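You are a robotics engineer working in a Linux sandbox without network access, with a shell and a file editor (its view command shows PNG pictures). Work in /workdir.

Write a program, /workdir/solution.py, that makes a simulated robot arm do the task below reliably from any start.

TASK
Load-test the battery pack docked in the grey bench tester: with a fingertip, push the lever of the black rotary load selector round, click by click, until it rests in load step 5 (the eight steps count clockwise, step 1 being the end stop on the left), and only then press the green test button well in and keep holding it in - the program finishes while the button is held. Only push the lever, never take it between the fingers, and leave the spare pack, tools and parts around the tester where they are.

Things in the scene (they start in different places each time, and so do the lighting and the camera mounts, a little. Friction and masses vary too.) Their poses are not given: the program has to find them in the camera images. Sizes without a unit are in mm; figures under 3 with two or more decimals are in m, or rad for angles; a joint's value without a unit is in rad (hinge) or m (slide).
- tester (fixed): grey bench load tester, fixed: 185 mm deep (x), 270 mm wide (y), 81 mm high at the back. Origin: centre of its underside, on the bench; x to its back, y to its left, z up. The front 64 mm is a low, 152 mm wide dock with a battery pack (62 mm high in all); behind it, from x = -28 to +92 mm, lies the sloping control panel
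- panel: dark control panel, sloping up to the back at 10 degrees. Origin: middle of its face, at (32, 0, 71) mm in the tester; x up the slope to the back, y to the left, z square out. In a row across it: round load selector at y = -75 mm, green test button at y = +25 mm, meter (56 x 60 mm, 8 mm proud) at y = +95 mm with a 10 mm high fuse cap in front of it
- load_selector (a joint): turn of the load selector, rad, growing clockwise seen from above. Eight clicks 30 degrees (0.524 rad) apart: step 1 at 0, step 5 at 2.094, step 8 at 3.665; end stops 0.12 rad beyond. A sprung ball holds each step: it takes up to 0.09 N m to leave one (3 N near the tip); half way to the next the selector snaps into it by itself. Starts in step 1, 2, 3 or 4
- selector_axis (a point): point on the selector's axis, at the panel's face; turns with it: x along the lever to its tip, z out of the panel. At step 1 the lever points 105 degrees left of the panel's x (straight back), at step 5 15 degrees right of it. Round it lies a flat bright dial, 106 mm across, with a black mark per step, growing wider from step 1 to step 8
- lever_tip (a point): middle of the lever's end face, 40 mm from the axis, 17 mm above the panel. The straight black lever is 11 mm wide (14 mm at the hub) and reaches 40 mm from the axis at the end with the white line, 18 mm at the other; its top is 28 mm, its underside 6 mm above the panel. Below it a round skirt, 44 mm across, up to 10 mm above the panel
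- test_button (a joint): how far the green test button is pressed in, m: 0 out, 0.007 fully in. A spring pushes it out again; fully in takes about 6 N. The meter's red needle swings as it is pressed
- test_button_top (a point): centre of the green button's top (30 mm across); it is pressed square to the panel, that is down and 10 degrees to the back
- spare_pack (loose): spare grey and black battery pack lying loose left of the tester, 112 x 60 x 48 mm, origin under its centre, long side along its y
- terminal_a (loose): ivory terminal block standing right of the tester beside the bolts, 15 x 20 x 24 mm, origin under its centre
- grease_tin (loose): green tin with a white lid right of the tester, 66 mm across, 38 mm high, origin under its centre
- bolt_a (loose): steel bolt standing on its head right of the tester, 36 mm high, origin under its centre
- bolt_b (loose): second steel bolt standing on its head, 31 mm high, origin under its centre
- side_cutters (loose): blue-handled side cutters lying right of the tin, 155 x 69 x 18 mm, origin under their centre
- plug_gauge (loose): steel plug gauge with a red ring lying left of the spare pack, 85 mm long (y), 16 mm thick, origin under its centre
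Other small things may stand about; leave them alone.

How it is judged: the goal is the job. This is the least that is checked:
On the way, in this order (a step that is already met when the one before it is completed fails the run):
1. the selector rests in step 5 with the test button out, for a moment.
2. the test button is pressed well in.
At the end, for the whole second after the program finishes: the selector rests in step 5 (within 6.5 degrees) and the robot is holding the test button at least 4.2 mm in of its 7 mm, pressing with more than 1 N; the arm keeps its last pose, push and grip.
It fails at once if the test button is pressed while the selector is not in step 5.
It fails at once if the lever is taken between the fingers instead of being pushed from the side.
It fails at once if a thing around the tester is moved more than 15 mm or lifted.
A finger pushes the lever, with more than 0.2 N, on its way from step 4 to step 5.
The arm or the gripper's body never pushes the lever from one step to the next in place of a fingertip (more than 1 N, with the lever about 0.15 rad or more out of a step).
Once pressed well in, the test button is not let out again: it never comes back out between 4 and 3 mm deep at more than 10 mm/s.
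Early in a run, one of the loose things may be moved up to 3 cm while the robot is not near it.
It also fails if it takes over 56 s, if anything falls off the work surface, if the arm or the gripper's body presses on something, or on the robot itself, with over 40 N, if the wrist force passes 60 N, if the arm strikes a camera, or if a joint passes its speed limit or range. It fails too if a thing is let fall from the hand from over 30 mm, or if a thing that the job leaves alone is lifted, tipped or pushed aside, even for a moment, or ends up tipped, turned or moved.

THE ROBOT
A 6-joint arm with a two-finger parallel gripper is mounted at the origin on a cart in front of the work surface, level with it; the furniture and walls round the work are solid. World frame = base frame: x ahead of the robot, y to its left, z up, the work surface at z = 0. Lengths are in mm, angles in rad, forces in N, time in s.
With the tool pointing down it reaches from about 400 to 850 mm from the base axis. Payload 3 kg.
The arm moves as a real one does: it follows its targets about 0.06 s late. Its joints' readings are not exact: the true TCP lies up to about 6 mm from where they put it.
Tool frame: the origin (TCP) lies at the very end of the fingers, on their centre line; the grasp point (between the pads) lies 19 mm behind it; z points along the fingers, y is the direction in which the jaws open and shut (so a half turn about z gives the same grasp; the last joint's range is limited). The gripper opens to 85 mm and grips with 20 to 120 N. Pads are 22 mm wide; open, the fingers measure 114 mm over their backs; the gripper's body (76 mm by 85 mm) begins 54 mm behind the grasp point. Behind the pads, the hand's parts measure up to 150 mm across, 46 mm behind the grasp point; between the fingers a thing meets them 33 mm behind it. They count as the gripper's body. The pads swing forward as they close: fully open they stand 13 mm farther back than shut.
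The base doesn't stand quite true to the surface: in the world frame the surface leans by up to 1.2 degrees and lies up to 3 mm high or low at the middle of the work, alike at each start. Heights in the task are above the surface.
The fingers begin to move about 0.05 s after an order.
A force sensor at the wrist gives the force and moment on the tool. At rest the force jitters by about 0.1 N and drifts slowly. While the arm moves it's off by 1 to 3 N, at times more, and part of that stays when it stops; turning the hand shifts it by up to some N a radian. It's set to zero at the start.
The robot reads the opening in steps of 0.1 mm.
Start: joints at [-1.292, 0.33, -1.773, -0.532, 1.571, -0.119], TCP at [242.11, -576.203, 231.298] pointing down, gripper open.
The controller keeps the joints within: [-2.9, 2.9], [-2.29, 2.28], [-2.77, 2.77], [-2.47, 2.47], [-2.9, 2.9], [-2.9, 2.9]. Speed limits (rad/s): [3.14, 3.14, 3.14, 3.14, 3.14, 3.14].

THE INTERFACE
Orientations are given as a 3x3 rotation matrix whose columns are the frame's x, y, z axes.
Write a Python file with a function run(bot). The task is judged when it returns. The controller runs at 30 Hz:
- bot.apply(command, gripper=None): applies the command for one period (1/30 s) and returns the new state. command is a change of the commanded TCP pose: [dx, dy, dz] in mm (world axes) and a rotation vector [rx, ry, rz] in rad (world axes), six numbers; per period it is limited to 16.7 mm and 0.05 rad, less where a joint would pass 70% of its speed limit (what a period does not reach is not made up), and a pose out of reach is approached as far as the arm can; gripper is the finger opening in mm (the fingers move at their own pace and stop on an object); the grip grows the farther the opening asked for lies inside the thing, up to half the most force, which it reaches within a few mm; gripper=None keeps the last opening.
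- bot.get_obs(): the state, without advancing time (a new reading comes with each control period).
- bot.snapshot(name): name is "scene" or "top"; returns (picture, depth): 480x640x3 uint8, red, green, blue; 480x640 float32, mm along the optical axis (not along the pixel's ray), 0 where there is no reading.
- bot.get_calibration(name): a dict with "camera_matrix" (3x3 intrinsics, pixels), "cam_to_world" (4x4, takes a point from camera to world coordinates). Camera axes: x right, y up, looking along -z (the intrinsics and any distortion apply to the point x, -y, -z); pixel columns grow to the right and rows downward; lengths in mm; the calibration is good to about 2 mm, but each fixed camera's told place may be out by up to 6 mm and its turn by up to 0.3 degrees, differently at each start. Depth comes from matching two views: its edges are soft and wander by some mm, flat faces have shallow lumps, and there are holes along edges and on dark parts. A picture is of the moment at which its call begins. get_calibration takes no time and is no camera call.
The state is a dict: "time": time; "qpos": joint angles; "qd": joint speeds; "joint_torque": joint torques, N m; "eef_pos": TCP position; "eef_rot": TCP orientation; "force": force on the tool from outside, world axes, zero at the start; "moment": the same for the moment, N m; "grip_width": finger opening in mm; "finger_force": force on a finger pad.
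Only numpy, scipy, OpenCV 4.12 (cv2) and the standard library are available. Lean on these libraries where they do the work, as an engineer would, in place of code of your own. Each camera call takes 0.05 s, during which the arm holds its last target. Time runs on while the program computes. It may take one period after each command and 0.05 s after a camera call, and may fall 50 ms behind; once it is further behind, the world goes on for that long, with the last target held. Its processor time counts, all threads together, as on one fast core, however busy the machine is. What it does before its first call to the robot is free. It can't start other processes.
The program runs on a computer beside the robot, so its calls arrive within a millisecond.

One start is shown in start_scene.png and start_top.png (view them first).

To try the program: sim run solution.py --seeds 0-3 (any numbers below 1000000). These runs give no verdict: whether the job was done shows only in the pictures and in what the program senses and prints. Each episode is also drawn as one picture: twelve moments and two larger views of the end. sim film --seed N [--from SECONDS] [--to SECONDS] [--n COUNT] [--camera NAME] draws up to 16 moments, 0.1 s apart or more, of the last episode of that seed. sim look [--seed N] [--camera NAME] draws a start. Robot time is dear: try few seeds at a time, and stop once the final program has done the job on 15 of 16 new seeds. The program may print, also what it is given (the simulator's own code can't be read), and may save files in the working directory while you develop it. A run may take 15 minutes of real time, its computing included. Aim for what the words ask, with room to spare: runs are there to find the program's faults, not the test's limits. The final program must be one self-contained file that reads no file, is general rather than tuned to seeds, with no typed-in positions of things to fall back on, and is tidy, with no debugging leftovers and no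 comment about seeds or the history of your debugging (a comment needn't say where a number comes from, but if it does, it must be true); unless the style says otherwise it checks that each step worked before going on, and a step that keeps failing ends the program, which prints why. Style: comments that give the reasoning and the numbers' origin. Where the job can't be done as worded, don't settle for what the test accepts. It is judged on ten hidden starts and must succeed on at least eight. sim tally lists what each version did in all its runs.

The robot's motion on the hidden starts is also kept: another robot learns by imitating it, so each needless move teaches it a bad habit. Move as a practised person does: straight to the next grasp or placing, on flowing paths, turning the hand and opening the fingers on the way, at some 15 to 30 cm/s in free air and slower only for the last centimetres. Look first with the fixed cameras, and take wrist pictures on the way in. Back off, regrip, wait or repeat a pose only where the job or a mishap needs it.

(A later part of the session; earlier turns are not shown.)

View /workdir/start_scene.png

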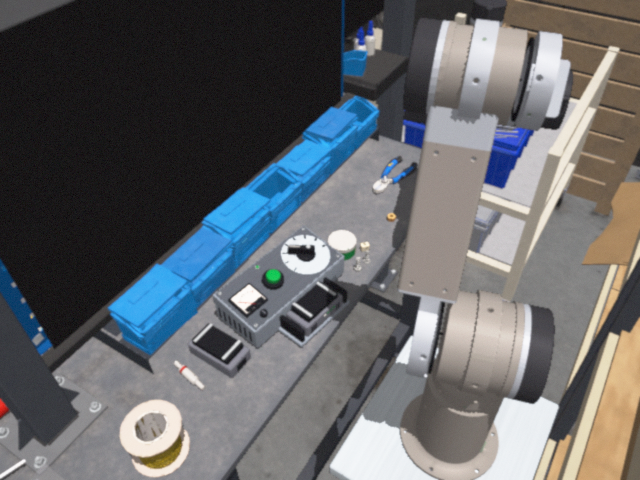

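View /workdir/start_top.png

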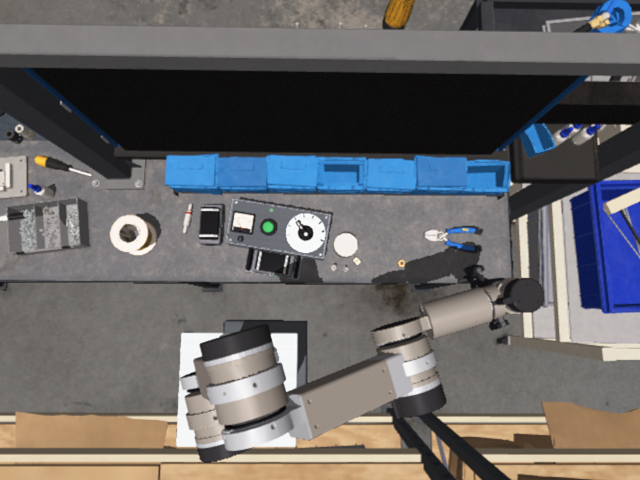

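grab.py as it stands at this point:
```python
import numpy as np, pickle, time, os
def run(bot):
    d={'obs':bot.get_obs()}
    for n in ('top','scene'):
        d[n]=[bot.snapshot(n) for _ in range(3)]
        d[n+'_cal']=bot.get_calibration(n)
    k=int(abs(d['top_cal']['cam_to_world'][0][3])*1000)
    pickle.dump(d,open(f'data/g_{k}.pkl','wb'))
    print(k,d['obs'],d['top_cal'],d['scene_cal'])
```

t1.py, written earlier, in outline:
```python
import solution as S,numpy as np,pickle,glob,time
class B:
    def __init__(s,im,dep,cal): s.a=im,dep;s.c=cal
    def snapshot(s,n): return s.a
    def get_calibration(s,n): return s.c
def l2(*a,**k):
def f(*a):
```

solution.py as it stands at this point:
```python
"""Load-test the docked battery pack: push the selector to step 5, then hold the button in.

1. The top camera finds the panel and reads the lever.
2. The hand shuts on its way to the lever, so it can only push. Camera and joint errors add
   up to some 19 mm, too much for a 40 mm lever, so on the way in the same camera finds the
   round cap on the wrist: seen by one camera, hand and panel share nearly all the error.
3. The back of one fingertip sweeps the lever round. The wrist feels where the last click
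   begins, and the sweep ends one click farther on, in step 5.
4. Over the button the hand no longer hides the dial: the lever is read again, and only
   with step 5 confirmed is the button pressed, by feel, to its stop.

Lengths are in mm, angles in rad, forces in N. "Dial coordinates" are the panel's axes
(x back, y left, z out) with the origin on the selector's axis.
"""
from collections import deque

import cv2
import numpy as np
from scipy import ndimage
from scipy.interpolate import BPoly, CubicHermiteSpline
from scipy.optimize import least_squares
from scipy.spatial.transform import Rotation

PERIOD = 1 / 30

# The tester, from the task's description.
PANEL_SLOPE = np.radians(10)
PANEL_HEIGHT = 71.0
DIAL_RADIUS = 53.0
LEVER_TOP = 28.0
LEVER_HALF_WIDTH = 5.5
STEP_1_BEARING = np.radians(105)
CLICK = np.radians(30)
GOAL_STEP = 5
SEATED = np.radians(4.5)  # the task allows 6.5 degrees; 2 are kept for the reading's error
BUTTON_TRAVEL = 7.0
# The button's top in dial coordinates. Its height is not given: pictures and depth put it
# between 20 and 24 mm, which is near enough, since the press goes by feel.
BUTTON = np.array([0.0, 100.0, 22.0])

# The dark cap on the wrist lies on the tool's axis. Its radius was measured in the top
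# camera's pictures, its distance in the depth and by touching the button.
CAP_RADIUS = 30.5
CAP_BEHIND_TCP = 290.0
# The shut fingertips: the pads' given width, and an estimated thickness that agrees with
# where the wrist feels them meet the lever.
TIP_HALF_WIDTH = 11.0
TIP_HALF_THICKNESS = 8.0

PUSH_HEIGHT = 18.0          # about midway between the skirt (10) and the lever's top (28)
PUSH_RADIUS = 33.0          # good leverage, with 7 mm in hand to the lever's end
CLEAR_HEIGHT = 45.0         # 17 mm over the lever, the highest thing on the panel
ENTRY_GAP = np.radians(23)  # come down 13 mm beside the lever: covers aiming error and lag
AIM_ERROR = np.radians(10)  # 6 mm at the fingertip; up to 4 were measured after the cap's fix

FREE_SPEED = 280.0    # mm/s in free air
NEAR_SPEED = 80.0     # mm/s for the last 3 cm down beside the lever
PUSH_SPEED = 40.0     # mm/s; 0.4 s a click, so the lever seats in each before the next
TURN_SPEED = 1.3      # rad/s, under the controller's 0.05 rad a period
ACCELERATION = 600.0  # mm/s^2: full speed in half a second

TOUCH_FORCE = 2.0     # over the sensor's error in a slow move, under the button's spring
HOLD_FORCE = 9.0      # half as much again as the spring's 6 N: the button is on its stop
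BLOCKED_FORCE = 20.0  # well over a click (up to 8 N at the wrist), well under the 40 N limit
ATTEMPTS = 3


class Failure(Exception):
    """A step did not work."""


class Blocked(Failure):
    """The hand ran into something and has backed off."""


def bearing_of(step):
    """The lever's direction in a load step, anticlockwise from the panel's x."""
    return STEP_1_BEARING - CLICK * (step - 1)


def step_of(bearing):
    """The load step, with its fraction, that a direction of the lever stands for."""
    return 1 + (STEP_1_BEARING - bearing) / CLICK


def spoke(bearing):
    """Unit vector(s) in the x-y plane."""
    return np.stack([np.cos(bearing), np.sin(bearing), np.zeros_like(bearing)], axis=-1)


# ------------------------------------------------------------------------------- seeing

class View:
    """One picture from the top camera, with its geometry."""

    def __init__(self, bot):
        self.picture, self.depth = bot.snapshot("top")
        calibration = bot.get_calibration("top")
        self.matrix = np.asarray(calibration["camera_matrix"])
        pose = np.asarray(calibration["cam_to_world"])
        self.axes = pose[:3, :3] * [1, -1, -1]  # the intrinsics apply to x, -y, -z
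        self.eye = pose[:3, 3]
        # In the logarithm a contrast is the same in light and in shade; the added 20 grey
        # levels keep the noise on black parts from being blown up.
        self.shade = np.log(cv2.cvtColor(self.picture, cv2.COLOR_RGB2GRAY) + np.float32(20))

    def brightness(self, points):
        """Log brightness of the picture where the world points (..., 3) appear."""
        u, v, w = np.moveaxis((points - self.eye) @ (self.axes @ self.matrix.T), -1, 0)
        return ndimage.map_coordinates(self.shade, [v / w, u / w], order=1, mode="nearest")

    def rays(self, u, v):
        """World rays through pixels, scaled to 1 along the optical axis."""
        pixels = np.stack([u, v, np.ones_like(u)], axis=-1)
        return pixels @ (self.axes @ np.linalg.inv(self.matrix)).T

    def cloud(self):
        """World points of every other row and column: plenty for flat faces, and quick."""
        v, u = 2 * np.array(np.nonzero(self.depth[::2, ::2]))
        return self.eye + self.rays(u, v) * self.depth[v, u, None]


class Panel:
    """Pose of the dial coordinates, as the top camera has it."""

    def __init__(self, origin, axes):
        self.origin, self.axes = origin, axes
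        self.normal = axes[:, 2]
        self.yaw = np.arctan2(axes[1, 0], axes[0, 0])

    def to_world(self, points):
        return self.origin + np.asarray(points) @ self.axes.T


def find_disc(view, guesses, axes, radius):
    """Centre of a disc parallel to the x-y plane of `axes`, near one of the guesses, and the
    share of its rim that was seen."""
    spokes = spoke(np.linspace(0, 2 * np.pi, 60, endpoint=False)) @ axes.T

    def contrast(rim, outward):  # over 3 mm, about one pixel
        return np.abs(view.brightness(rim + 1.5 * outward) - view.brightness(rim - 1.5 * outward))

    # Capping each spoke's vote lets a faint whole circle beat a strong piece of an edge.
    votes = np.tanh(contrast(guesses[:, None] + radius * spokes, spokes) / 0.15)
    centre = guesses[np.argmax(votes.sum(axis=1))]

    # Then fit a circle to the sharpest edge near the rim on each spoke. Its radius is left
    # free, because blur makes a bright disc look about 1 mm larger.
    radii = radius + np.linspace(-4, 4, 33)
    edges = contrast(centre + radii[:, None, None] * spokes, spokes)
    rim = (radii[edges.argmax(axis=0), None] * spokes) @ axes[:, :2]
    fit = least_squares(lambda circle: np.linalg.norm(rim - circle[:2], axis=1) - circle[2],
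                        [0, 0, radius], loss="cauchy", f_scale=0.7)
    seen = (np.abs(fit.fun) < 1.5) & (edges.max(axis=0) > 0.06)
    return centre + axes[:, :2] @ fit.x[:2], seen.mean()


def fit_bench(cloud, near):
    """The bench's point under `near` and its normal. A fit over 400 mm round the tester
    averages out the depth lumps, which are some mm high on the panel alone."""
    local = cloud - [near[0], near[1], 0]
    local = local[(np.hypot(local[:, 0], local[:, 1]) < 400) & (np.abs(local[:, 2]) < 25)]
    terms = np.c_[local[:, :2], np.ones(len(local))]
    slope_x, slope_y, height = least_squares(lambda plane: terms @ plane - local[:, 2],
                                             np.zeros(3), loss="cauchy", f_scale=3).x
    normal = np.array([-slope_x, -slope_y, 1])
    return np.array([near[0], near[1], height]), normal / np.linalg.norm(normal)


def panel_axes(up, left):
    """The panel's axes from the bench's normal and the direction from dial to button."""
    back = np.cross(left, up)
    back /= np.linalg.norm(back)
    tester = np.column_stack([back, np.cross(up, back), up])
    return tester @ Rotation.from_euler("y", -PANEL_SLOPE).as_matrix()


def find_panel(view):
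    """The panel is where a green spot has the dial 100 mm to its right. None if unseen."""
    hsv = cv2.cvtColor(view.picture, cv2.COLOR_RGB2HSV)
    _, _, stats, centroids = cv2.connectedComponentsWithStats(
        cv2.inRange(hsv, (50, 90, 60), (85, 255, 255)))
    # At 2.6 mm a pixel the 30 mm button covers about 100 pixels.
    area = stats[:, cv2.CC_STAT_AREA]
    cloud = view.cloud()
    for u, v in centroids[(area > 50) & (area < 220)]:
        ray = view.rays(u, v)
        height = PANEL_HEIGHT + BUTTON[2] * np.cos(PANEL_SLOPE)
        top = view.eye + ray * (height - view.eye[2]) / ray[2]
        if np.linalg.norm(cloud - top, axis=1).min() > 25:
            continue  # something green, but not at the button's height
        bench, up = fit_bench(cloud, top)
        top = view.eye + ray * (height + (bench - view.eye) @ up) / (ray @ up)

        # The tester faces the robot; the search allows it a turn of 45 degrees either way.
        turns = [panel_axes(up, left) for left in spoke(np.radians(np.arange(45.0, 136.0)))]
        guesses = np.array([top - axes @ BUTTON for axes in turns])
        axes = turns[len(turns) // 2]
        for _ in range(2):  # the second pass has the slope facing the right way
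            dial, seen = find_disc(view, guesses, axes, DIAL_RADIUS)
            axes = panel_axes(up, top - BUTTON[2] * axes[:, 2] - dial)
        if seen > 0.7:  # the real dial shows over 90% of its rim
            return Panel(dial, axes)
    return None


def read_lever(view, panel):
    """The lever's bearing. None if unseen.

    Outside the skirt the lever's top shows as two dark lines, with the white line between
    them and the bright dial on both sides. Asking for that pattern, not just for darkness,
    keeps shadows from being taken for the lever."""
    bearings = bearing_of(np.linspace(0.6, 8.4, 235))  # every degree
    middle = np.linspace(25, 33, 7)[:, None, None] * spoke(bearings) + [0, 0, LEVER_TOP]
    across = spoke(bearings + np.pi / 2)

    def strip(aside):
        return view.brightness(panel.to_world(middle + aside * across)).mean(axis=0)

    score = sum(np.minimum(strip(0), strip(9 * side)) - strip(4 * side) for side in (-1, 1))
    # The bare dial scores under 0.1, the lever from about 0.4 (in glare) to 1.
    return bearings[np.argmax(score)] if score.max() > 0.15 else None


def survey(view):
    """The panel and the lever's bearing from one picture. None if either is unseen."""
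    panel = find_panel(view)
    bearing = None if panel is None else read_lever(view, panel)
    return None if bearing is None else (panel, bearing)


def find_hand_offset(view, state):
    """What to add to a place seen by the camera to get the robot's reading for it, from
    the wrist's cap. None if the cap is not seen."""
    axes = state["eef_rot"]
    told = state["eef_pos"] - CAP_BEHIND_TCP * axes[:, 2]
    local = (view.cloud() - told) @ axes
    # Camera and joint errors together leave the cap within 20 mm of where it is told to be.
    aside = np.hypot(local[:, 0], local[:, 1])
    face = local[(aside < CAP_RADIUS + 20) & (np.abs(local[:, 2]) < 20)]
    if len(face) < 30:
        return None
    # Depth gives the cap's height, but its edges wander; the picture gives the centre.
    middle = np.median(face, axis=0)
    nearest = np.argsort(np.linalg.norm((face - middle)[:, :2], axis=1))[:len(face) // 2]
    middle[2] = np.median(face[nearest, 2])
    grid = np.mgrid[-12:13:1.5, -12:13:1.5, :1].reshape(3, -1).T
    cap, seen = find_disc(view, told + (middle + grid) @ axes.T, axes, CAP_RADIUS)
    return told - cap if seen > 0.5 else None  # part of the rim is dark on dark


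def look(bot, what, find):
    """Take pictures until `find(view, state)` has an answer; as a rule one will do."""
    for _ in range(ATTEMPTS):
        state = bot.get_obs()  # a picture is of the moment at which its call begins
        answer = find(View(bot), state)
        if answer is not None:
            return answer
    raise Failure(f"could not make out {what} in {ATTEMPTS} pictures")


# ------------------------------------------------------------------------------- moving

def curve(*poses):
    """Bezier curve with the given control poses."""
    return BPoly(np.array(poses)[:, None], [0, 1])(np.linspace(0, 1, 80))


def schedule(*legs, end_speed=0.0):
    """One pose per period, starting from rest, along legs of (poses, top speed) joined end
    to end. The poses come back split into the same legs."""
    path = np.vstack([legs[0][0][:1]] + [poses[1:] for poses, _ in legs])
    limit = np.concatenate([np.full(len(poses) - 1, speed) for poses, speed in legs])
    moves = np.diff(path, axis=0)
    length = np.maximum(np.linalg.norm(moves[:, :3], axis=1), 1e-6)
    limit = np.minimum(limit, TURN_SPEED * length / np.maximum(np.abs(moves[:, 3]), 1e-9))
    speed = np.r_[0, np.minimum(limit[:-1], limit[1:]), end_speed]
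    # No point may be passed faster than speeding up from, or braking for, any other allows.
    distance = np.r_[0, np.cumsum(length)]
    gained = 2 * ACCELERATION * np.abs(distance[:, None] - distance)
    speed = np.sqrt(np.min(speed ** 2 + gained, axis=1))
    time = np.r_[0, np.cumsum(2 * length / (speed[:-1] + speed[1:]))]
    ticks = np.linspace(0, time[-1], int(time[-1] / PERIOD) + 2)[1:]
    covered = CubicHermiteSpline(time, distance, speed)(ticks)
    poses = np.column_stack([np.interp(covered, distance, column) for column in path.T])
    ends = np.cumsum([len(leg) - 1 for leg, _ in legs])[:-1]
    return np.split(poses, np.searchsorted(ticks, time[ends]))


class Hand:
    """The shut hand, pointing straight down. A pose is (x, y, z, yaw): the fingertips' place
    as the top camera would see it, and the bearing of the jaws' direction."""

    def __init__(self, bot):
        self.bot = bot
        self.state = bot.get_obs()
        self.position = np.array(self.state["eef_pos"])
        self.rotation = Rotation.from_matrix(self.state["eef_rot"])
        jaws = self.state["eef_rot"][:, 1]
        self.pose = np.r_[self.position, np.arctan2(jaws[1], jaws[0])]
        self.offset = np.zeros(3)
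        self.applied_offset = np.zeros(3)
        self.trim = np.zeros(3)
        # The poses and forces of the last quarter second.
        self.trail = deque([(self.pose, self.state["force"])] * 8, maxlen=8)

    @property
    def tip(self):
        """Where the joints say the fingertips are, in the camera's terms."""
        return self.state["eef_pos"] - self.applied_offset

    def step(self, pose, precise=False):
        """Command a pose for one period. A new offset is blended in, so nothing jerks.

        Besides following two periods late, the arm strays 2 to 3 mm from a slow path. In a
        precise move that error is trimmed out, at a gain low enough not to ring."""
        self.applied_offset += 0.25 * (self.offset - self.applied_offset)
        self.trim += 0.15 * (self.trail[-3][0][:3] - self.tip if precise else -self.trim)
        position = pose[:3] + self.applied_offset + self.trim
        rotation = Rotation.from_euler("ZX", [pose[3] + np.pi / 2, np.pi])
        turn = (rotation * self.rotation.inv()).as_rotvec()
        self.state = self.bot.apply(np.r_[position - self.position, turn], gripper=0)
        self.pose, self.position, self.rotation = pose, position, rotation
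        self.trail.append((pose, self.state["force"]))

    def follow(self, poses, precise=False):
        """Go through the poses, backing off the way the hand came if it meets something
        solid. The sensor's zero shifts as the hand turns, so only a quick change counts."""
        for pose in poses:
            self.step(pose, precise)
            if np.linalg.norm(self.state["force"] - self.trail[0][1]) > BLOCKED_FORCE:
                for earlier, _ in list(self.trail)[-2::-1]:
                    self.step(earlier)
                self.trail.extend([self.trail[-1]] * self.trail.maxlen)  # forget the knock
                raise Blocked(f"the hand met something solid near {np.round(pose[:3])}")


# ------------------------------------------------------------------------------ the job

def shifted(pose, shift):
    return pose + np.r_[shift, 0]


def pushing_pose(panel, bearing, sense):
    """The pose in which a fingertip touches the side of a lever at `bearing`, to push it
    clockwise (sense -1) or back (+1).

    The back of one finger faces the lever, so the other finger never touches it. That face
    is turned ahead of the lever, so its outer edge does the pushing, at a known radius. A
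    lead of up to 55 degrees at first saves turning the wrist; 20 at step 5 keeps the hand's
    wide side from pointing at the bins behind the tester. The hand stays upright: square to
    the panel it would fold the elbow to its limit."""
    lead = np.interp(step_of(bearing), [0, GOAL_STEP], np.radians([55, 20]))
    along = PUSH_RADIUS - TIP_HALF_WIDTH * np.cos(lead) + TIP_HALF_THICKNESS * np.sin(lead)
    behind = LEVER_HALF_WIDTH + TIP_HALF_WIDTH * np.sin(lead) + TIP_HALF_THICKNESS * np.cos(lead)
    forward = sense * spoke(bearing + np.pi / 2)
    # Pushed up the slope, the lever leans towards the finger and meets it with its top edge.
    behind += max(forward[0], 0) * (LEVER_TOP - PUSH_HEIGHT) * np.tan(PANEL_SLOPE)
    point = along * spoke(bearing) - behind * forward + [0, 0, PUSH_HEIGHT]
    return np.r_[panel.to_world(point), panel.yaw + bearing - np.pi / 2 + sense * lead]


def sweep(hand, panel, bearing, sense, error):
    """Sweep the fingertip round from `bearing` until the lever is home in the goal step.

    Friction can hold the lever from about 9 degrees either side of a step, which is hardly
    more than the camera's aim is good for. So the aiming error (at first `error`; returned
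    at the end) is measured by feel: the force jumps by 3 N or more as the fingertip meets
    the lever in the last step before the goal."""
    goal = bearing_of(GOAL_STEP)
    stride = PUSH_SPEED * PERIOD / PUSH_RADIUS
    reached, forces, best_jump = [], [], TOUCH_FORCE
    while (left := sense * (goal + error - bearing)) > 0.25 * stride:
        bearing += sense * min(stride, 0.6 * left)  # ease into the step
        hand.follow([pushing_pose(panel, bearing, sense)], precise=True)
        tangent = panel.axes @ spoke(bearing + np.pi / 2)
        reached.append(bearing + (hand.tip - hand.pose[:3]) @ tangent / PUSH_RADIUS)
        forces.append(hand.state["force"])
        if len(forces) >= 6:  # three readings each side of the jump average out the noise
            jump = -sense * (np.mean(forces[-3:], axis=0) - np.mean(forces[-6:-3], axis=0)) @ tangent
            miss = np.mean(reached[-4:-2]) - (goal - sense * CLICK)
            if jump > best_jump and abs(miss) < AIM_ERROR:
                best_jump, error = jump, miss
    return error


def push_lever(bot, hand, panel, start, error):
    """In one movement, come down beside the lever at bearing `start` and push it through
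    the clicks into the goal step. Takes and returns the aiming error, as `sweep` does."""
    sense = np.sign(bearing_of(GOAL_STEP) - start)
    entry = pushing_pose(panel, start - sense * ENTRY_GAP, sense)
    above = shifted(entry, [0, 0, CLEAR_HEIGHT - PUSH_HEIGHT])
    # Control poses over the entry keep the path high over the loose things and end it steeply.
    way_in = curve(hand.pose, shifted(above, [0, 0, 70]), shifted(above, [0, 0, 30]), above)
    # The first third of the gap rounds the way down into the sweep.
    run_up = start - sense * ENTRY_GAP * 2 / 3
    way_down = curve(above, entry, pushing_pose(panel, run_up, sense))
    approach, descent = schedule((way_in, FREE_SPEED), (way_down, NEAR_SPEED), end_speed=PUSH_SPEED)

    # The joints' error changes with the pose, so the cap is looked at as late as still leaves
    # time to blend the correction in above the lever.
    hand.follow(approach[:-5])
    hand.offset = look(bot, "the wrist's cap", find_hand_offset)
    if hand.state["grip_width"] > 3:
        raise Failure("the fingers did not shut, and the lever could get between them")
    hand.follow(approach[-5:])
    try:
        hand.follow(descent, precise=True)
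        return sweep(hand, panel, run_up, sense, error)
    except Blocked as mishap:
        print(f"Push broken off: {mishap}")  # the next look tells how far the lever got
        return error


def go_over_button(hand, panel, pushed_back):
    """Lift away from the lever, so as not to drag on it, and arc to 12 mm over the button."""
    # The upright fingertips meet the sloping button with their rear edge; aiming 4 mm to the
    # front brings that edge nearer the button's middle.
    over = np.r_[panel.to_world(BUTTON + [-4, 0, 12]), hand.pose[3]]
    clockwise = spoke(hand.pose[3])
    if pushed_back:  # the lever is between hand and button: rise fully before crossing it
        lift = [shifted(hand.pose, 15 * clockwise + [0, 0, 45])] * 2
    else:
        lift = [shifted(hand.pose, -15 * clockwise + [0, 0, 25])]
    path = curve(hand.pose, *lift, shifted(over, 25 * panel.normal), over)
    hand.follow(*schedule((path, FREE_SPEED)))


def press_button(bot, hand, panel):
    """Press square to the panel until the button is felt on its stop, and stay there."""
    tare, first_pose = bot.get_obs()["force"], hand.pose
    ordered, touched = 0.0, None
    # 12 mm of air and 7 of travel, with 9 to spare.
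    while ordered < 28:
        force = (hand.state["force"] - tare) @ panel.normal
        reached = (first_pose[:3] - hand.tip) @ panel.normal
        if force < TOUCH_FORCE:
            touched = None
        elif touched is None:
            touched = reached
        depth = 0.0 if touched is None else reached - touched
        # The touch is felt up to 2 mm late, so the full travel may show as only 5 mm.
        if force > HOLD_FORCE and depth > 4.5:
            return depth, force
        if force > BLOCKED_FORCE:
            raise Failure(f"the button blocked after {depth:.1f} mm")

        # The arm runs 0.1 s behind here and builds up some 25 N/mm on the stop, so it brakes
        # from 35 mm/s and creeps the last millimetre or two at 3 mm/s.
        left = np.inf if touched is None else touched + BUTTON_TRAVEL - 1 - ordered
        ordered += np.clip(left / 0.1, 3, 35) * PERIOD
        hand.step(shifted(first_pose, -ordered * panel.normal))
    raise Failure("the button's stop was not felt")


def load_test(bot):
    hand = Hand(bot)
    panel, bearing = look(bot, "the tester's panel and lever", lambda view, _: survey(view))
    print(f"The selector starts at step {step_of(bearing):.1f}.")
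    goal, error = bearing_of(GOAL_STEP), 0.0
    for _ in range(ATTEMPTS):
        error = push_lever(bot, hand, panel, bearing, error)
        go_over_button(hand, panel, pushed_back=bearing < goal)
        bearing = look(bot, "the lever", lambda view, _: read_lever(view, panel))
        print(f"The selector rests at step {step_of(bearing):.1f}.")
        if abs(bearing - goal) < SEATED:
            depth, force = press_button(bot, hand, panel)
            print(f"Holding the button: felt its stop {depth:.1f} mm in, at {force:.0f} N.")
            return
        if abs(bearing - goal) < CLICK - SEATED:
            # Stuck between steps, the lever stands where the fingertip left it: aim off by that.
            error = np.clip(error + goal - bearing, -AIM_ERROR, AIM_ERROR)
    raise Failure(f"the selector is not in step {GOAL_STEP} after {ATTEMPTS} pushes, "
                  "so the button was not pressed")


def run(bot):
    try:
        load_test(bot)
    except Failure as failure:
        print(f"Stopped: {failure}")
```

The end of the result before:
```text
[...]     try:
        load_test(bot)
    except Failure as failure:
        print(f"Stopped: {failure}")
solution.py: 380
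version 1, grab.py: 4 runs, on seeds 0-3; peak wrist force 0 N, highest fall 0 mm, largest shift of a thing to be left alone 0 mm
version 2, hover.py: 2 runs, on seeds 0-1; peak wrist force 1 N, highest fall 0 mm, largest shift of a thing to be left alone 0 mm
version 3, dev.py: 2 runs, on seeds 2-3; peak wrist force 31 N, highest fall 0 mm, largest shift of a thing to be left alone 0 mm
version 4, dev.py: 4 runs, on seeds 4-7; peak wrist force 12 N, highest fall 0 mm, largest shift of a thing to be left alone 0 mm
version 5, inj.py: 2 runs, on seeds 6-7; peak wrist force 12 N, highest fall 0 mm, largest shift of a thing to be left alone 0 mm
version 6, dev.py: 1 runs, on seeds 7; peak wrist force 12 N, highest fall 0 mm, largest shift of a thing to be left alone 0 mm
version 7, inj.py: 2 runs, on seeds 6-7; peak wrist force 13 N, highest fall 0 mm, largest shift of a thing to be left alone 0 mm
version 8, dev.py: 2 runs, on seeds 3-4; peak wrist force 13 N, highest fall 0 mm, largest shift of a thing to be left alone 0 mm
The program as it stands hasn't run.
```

```bash
cd /workdir; python3 - <<'E'
s=open('solution.py').read()
s=s.replace('''            jump = -sense * (np.mean(forces[-3:], axis=0) - np.mean(forces[-6:-3], axis=0)) @ tangent
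''','''            change = np.mean(forces[-3:], axis=0) - np.mean(forces[-6:-3], axis=0)
            jump = -sense * change @ tangent
''')
open('solution.py','w').write(s)
E
cat > ends.py <<'E'
import re,sys,cv2,numpy as np
ims=[]
for f in re.findall(r'picture: (\S+)',open(sys.argv[1]).read()):
    im=cv2.imread(f);a=cv2.resize(im[825:945,180:380],(480,288),interpolation=cv2.INTER_CUBIC);b=cv2.resize(im[830:1020,770:970],(480,456),interpolation=cv2.INTER_CUBIC)
    cv2.putText(a,f.split('_')[-1][:-4],(5,25),0,.8,(0,255,255),2);ims.append(np.vstack([a,b]))
while len(ims)%4: ims.append(ims[0]*0)
cv2.imwrite('e.png',cv2.convertScaleAbs(np.vstack([np.hstack(ims[i:i+4]) for i in range(0,len(ims),4)]),alpha=1.3))
E
sim run solution.py --seeds 100-103 | tee o.txt; python3 ends.py o.txt
```

View /workdir/e.png

```text
seed 100: ran (6.35 s)
  peaks (forces smoothed over 0.04 s; joint_speed as a share of its limit): {'wrist_N': 12.23, 'joint_speed': 0.29}
  printed:
    The selector starts at step 4.0.
    The selector rests at step 5.0.
    Holding the button: felt its stop 6.2 mm in, at 10 N.
seed 101: ran (7.32 s)
  peaks (forces smoothed over 0.04 s; joint_speed as a share of its limit): {'wrist_N': 12.6, 'joint_speed': 0.32}
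  printed:
    The selector starts at step 2.0.
    The selector rests at step 5.0.
    Holding the button: felt its stop 6.3 mm in, at 10 N.
seed 102: ran (6.98 s)
  peaks (forces smoothed over 0.04 s; joint_speed as a share of its limit): {'wrist_N': 12.84, 'joint_speed': 0.31}
  printed:
    The selector starts at step 3.0.
    The selector rests at step 5.0.
    Holding the button: felt its stop 6.8 mm in, at 10 N.
seed 103: ran (6.48 s)
  peaks (forces smoothed over 0.04 s; joint_speed as a share of its limit): {'wrist_N': 13.23, 'joint_speed': 0.3}
  printed:
    The selector starts at step 4.0.
    The selector rests at step 5.0.
    Holding the button: felt its stop 6.7 mm in, at 10 N.
seed 100 drawn, picture: /workdir/pics/film_23_100.png
seed 101 drawn, picture: /workdir/pics/film_23_101.png
seed 102 drawn, picture: /workdir/pics/film_23_102.png
seed 103 drawn, picture: /workdir/pics/film_23_103.png
4 run
```

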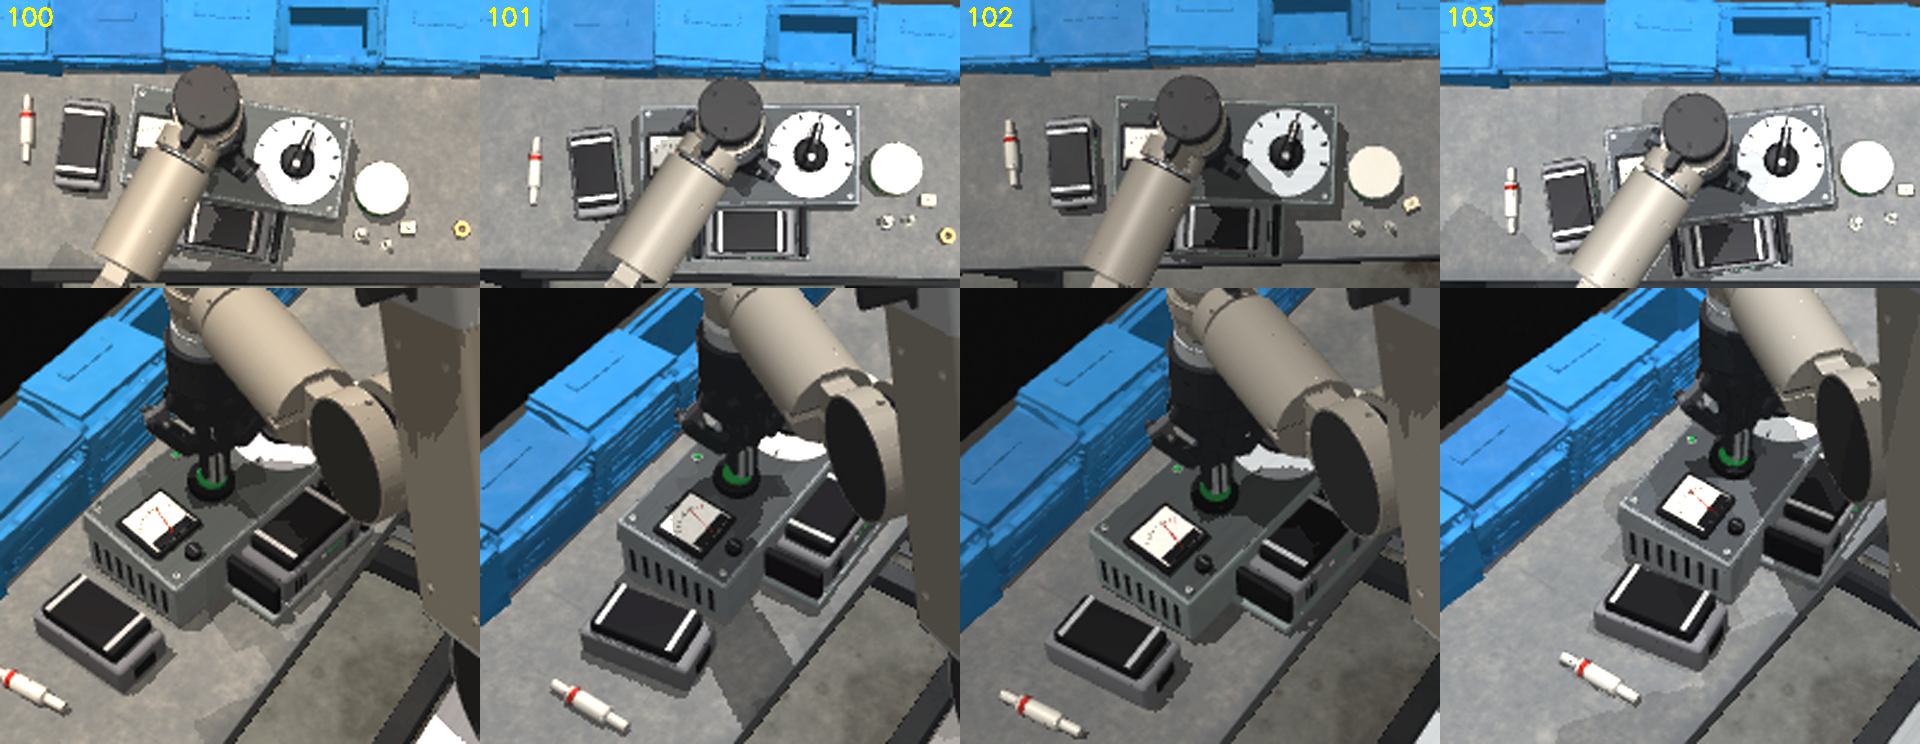

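```bash
cd /workdir; sim run solution.py --seeds 104-109 | tee o.txt | grep -v drawn; python3 ends.py o.txt; sim film --seed 101 --from 2.2 --to 4.6 --n 12 --camera scene | tee f.txt; cp $(grep -oP '/workdir/\S+png' f.txt) f.png
```

View /workdir/e.png

View /workdir/f.png

```text
seed 104: ran (7.48 s)
  peaks (forces smoothed over 0.04 s; joint_speed as a share of its limit): {'wrist_N': 12.37, 'joint_speed': 0.32}
  printed:
    The selector starts at step 2.0.
    The selector rests at step 5.0.
    Holding the button: felt its stop 6.8 mm in, at 10 N.
seed 105: ran (7.68 s)
  peaks (forces smoothed over 0.04 s; joint_speed as a share of its limit): {'wrist_N': 12.48, 'joint_speed': 0.33}
  printed:
    The selector starts at step 2.0.
    The selector rests at step 5.0.
    Holding the button: felt its stop 6.6 mm in, at 10 N.
seed 106: ran (6.25 s)
  peaks (forces smoothed over 0.04 s; joint_speed as a share of its limit): {'wrist_N': 12.91, 'joint_speed': 0.3}
  printed:
    The selector starts at step 4.0.
    The selector rests at step 5.0.
    Holding the button: felt its stop 6.6 mm in, at 10 N.
seed 107: ran (7.05 s)
  peaks (forces smoothed over 0.04 s; joint_speed as a share of its limit): {'wrist_N': 11.8, 'joint_speed': 0.32}
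  printed:
    The selector starts at step 2.5.
    The selector rests at step 5.0.
    Holding the button: felt its stop 6.5 mm in, at 9 N.
seed 108: ran (7.42 s)
  peaks (forces smoothed over 0.04 s; joint_speed as a share of its limit): {'wrist_N': 12.48, 'joint_speed': 0.32}
  printed:
    The selector starts at step 2.0.
    The selector rests at step 5.0.
    Holding the button: felt its stop 6.9 mm in, at 10 N.
seed 109: ran (6.78 s)
  peaks (forces smoothed over 0.04 s; joint_speed as a share of its limit): {'wrist_N': 11.69, 'joint_speed': 0.31}
  printed:
    The selector starts at step 3.0.
    The selector rests at step 5.0.
    Holding the button: felt its stop 6.1 mm in, at 9 N.
6 run
picture: /workdir/pics/part_0_101.png
```

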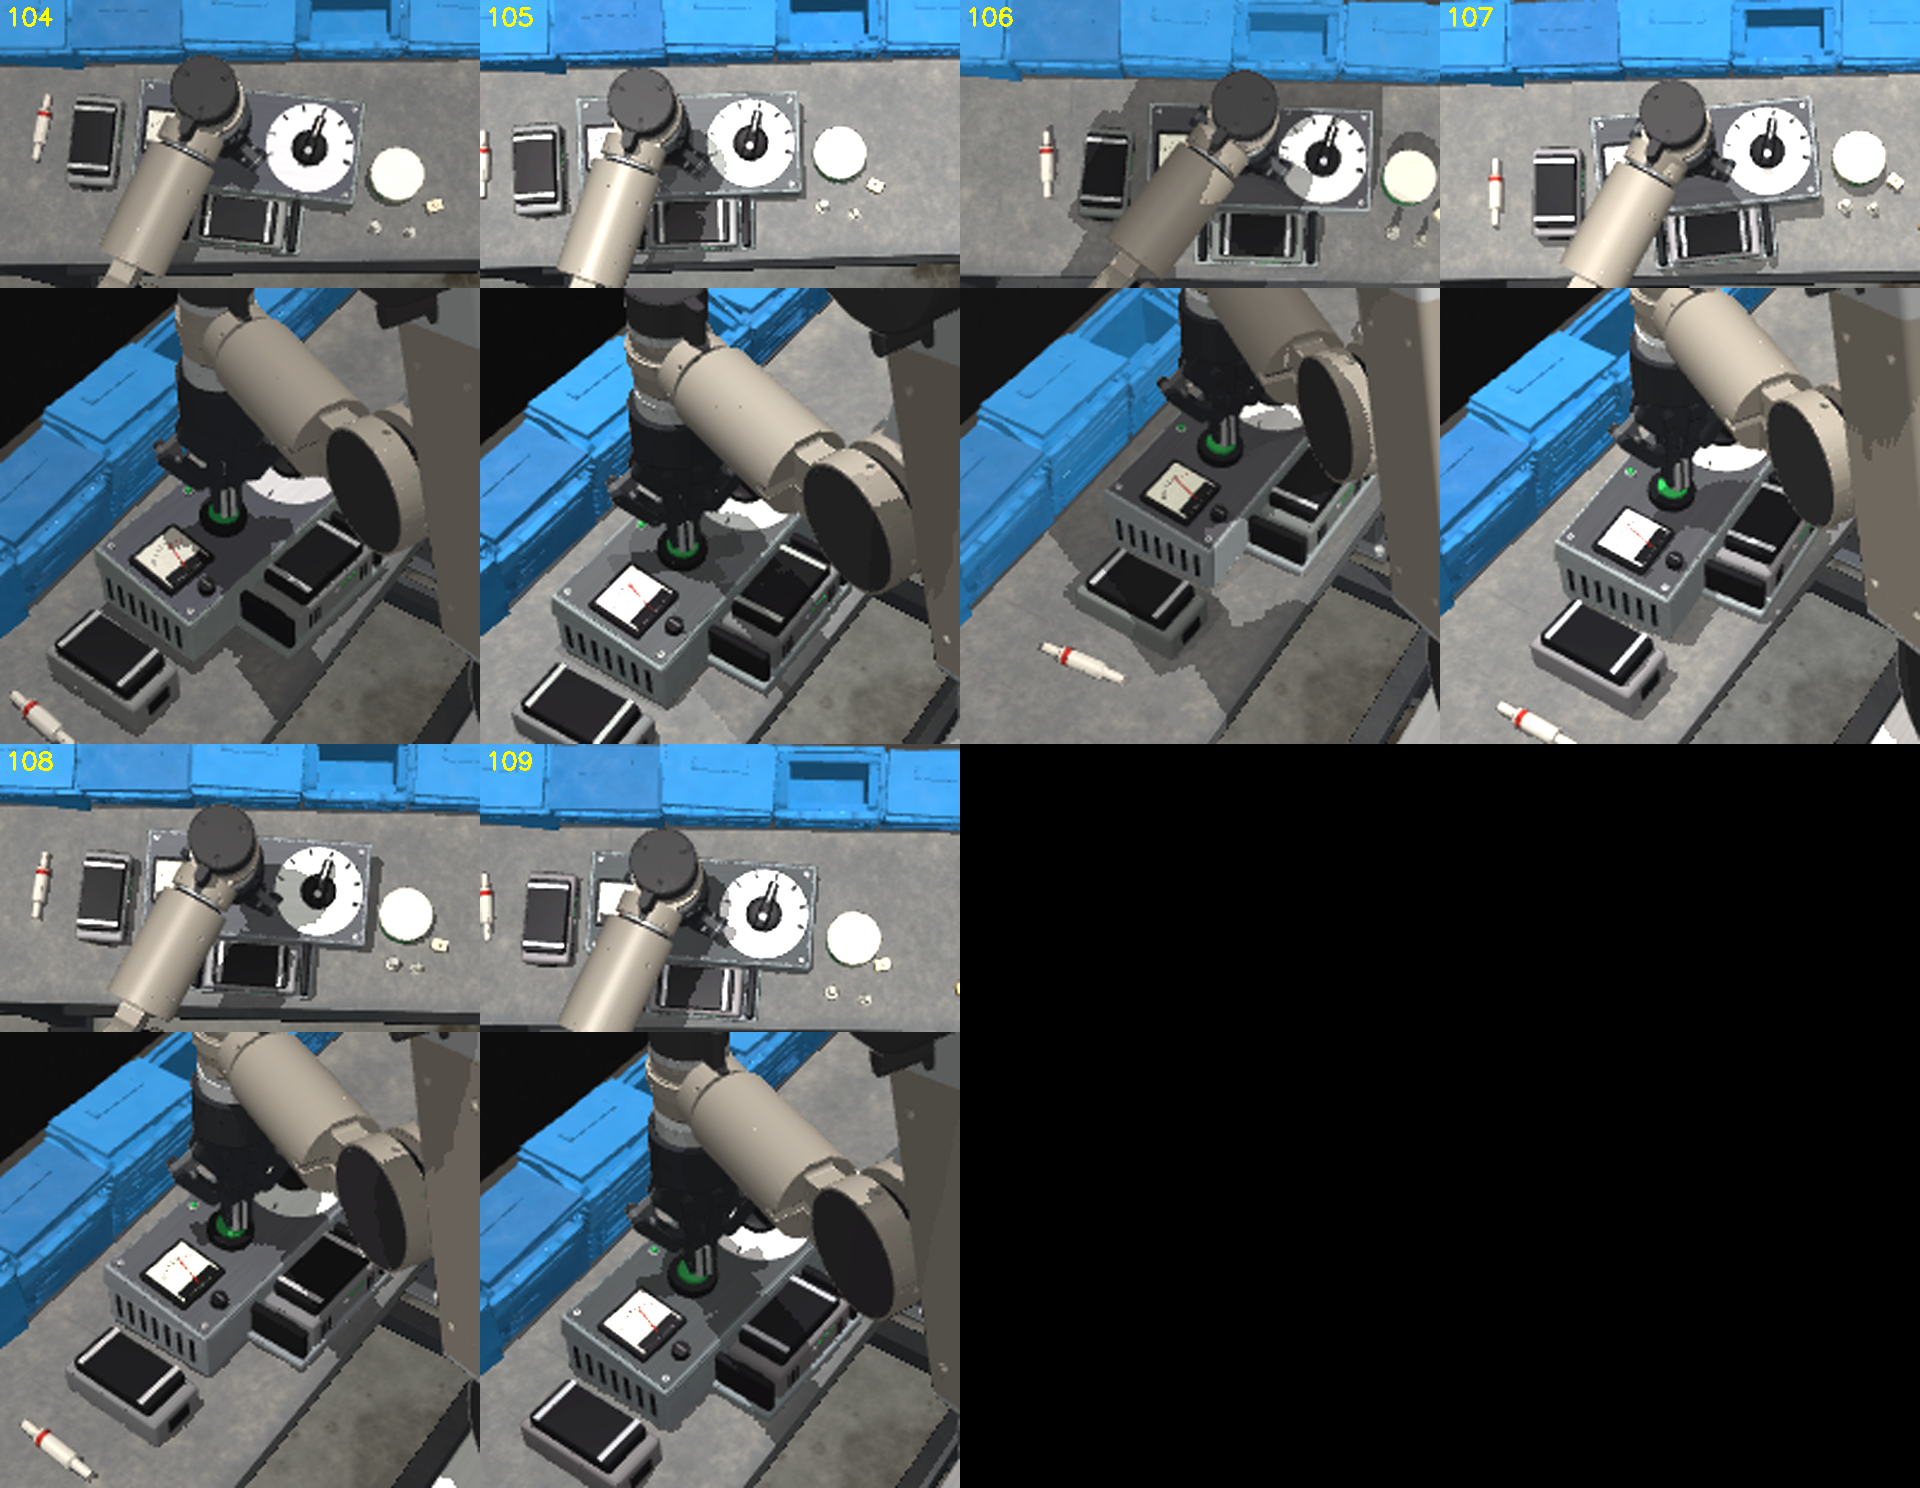

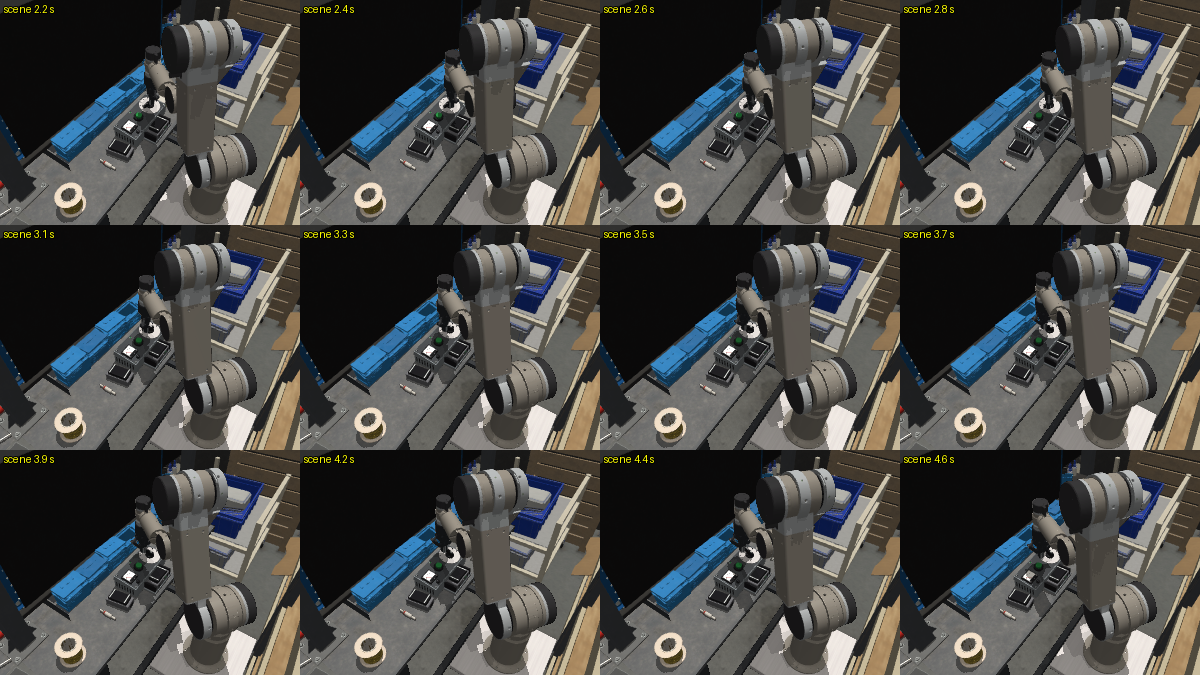

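```bash
cd /workdir; sim run grab.py --seeds 107 | cut -c1-60 | head -4; cat > l7.py <<'E'
from t1 import *
import cv2,os
g=max(glob.glob('data/g_*'),key=os.path.getmtime);d=pickle.load(open(g,'rb'));ims=[]
for im,dep in d['top']:
    v=S.View(B(im,dep,d['top_cal']));p=S.find_panel(v);print(p.origin,last,lev(v,p))
    x,y=np.mgrid[60:-60:-.25,60:-60:-.25]
    ims.append((np.exp(v.brightness(p.to_world(np.stack([x,y,0*x+28],-1))))-20).clip(0,255).astype(np.uint8))
for b in np.radians([45,60,75]):
    m=np.linspace(25,33,7)[:,None]*S.spoke(b)+[0,0,28]
    print([int(np.exp(v.brightness(p.to_world(m+a*S.spoke(b+np.pi/2))).mean())-20) for a in range(-14,15)])
cv2.imwrite('v.png',np.hstack(ims))
E
python3 l7.py
```

View /workdir/v.png

```text
seed 107: ran (1.6 s)
  peaks (forces smoothed over 0.04 s; joint_speed as a share
  printed:
    201402 {'time': 0.0, 'qpos': array([-1.29222483,  0.3303
[ 434.8  -254.05   72.27] [0.98, 53.8] (60, 0.77, 0.17)
[ 434.96 -254.13   71.7 ] [0.98, 53.8] (61, 0.79, 0.11)
[ 434.89 -254.08   71.99] [0.98, 53.8] (61, 0.78, 0.09)
[248, 248, 248, 248, 248, 248, 248, 248, 248, 249, 249, 249, 248, 244, 232, 206, 172, 141, 124, 125, 139, 157, 164, 153, 127, 104, 98, 109, 136]
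[248, 248, 248, 249, 249, 248, 243, 229, 197, 154, 123, 116, 132, 154, 169, 161, 135, 106, 97, 105, 129, 161, 191, 207, 215, 219, 223, 228, 233]
[203, 165, 134, 125, 133, 148, 159, 158, 139, 118, 102, 105, 120, 145, 171, 194, 208, 213, 217, 221, 226, 232, 238, 243, 247, 248, 248, 248, 248]
```

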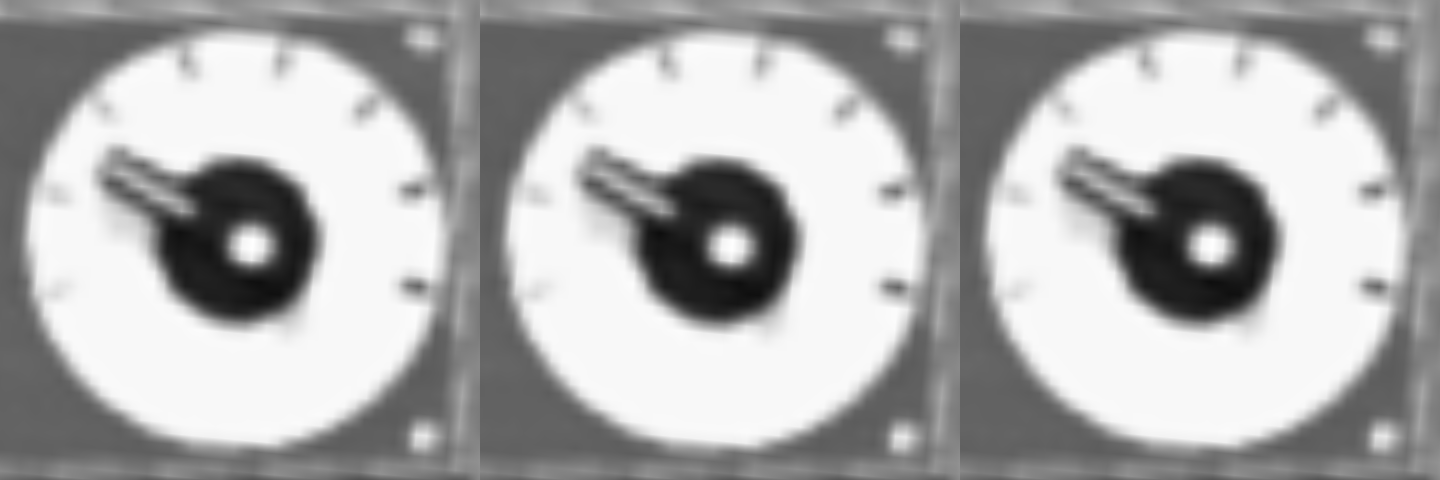

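```bash
cd /workdir; sim run solution.py --seeds 110-115 | tee o.txt | grep -v drawn; python3 ends.py o.txt; sim tally | tail -3
```

View /workdir/e.png

```text
seed 110: ran (7.55 s)
  peaks (forces smoothed over 0.04 s; joint_speed as a share of its limit): {'wrist_N': 12.45, 'joint_speed': 0.32}
  printed:
    The selector starts at step 2.0.
    The selector rests at step 5.0.
    Holding the button: felt its stop 7.2 mm in, at 10 N.
seed 111: ran (6.45 s)
  peaks (forces smoothed over 0.04 s; joint_speed as a share of its limit): {'wrist_N': 11.45, 'joint_speed': 0.3}
  printed:
    The selector starts at step 3.5.
    The selector rests at step 4.9.
    Holding the button: felt its stop 6.4 mm in, at 9 N.
seed 112: ran (8.15 s)
  peaks (forces smoothed over 0.04 s; joint_speed as a share of its limit): {'wrist_N': 12.89, 'joint_speed': 0.33}
  printed:
    The selector starts at step 1.0.
    The selector rests at step 5.0.
    Holding the button: felt its stop 6.5 mm in, at 10 N.
seed 113: ran (7.52 s)
  peaks (forces smoothed over 0.04 s; joint_speed as a share of its limit): {'wrist_N': 11.76, 'joint_speed': 0.33}
  printed:
    The selector starts at step 2.0.
    The selector rests at step 5.0.
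    Holding the button: felt its stop 6.7 mm in, at 10 N.
seed 114: ran (6.85 s)
  peaks (forces smoothed over 0.04 s; joint_speed as a share of its limit): {'wrist_N': 11.74, 'joint_speed': 0.31}
  printed:
    The selector starts at step 3.0.
    The selector rests at step 5.0.
    Holding the button: felt its stop 6.8 mm in, at 9 N.
seed 115: ran (8.18 s)
  peaks (forces smoothed over 0.04 s; joint_speed as a share of its limit): {'wrist_N': 12.89, 'joint_speed': 0.34}
  printed:
    The selector starts at step 1.0.
    The selector rests at step 5.0.
    Holding the button: felt its stop 6.6 mm in, at 10 N.
6 run
version 7, inj.py: 2 runs, on seeds 6-7; peak wrist force 13 N, highest fall 0 mm, largest shift of a thing to be left alone 0 mm
version 8, dev.py: 2 runs, on seeds 3-4; peak wrist force 13 N, highest fall 0 mm, largest shift of a thing to be left alone 0 mm
version 9, solution.py as it stands: 16 runs, on seeds 100-115; peak wrist force 13 N, highest fall 0 mm, largest shift of a thing to be left alone 0 mm
```

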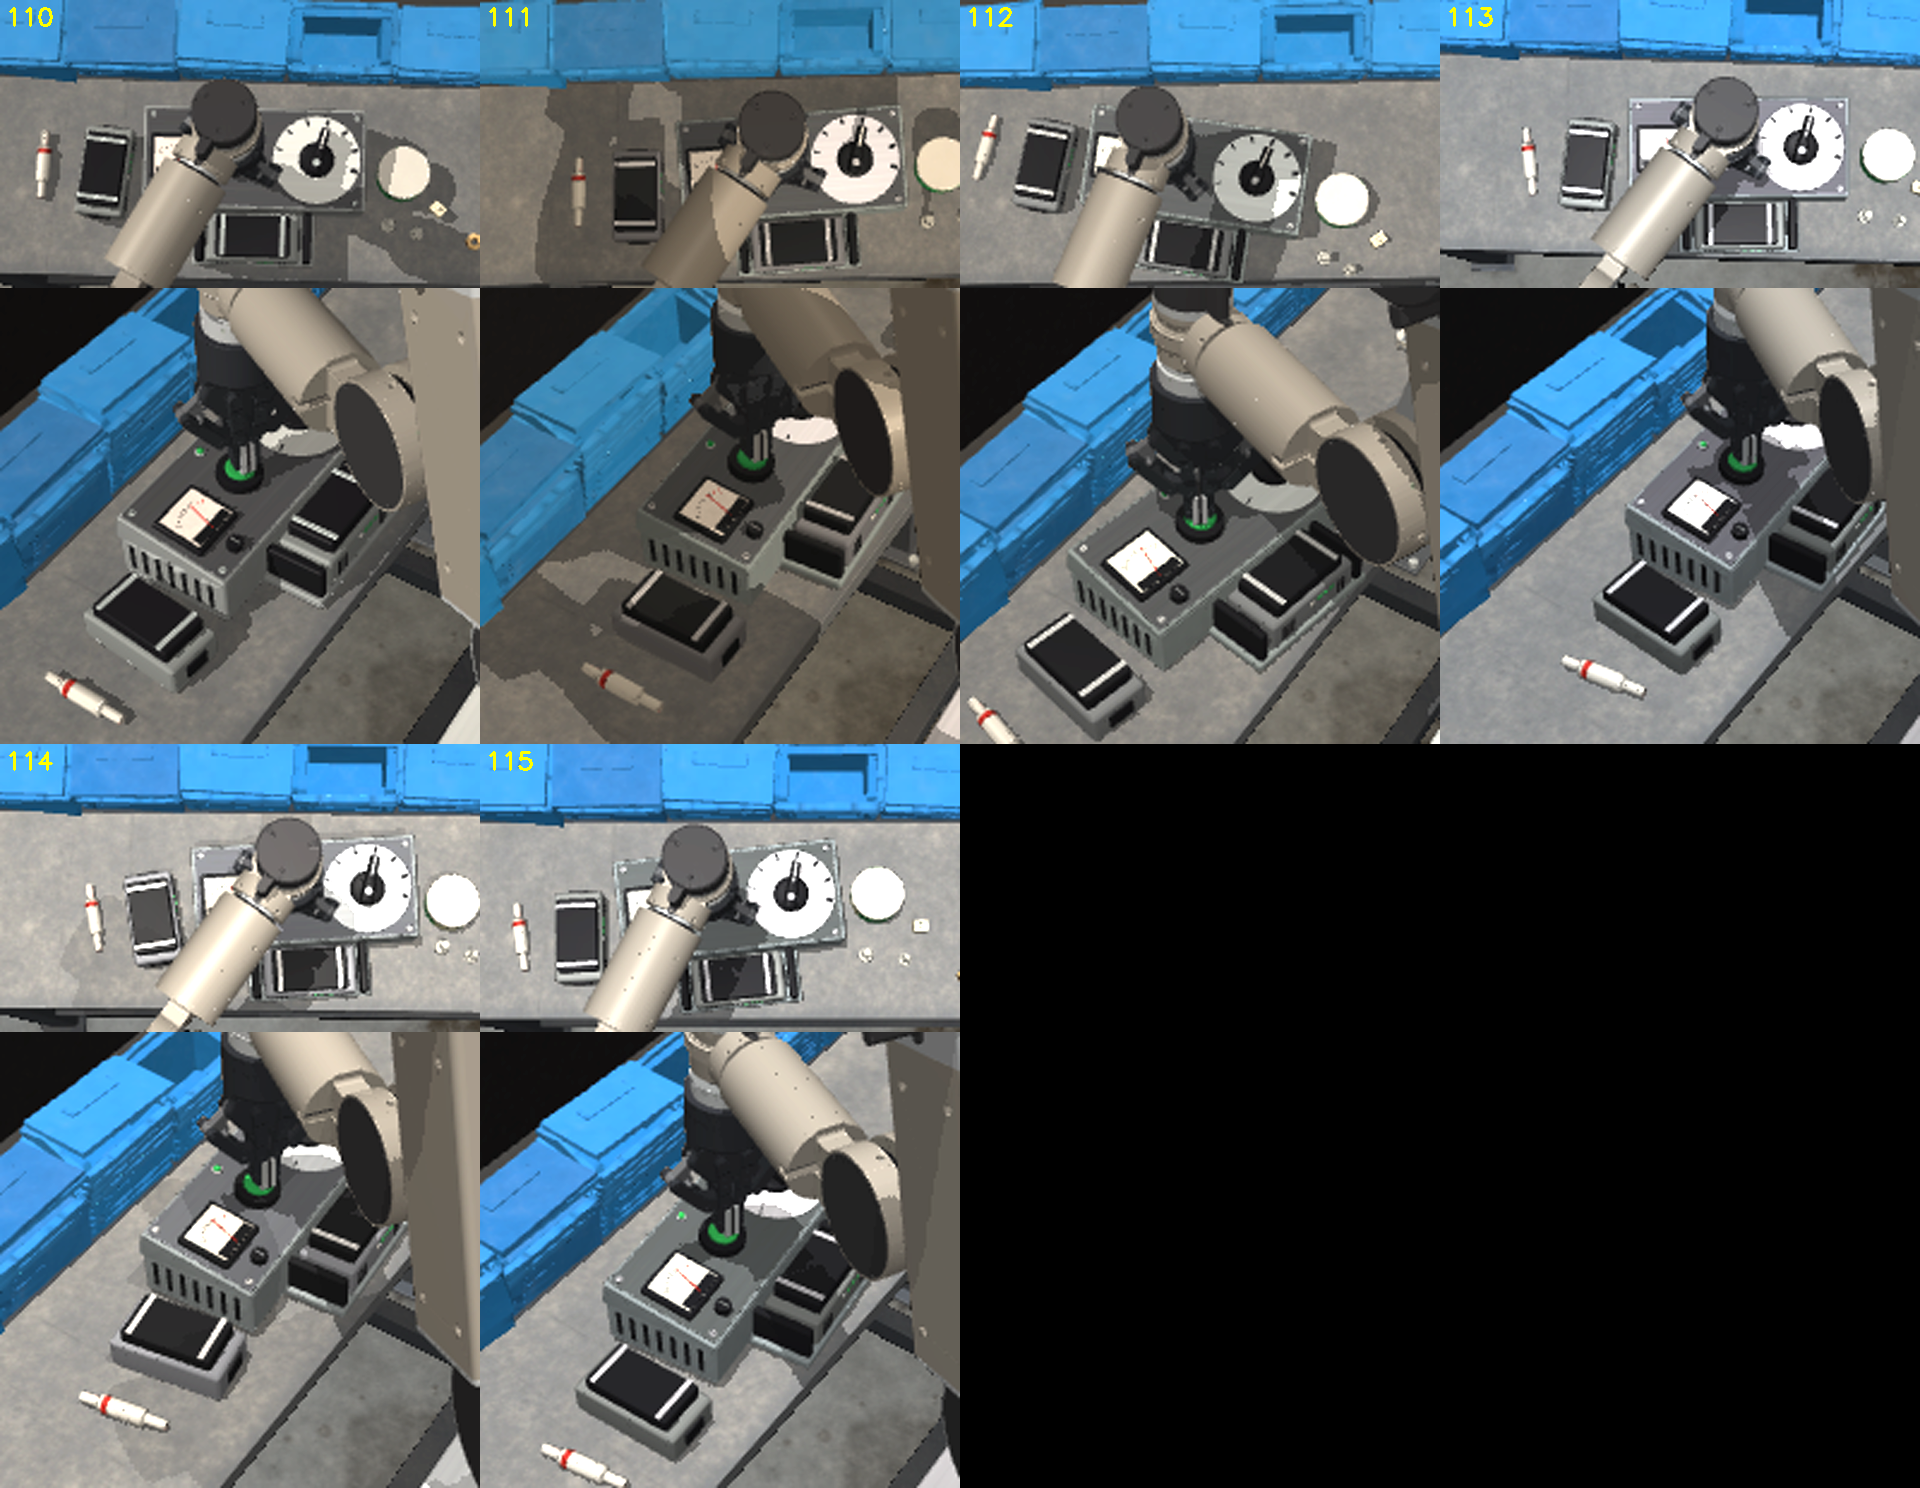

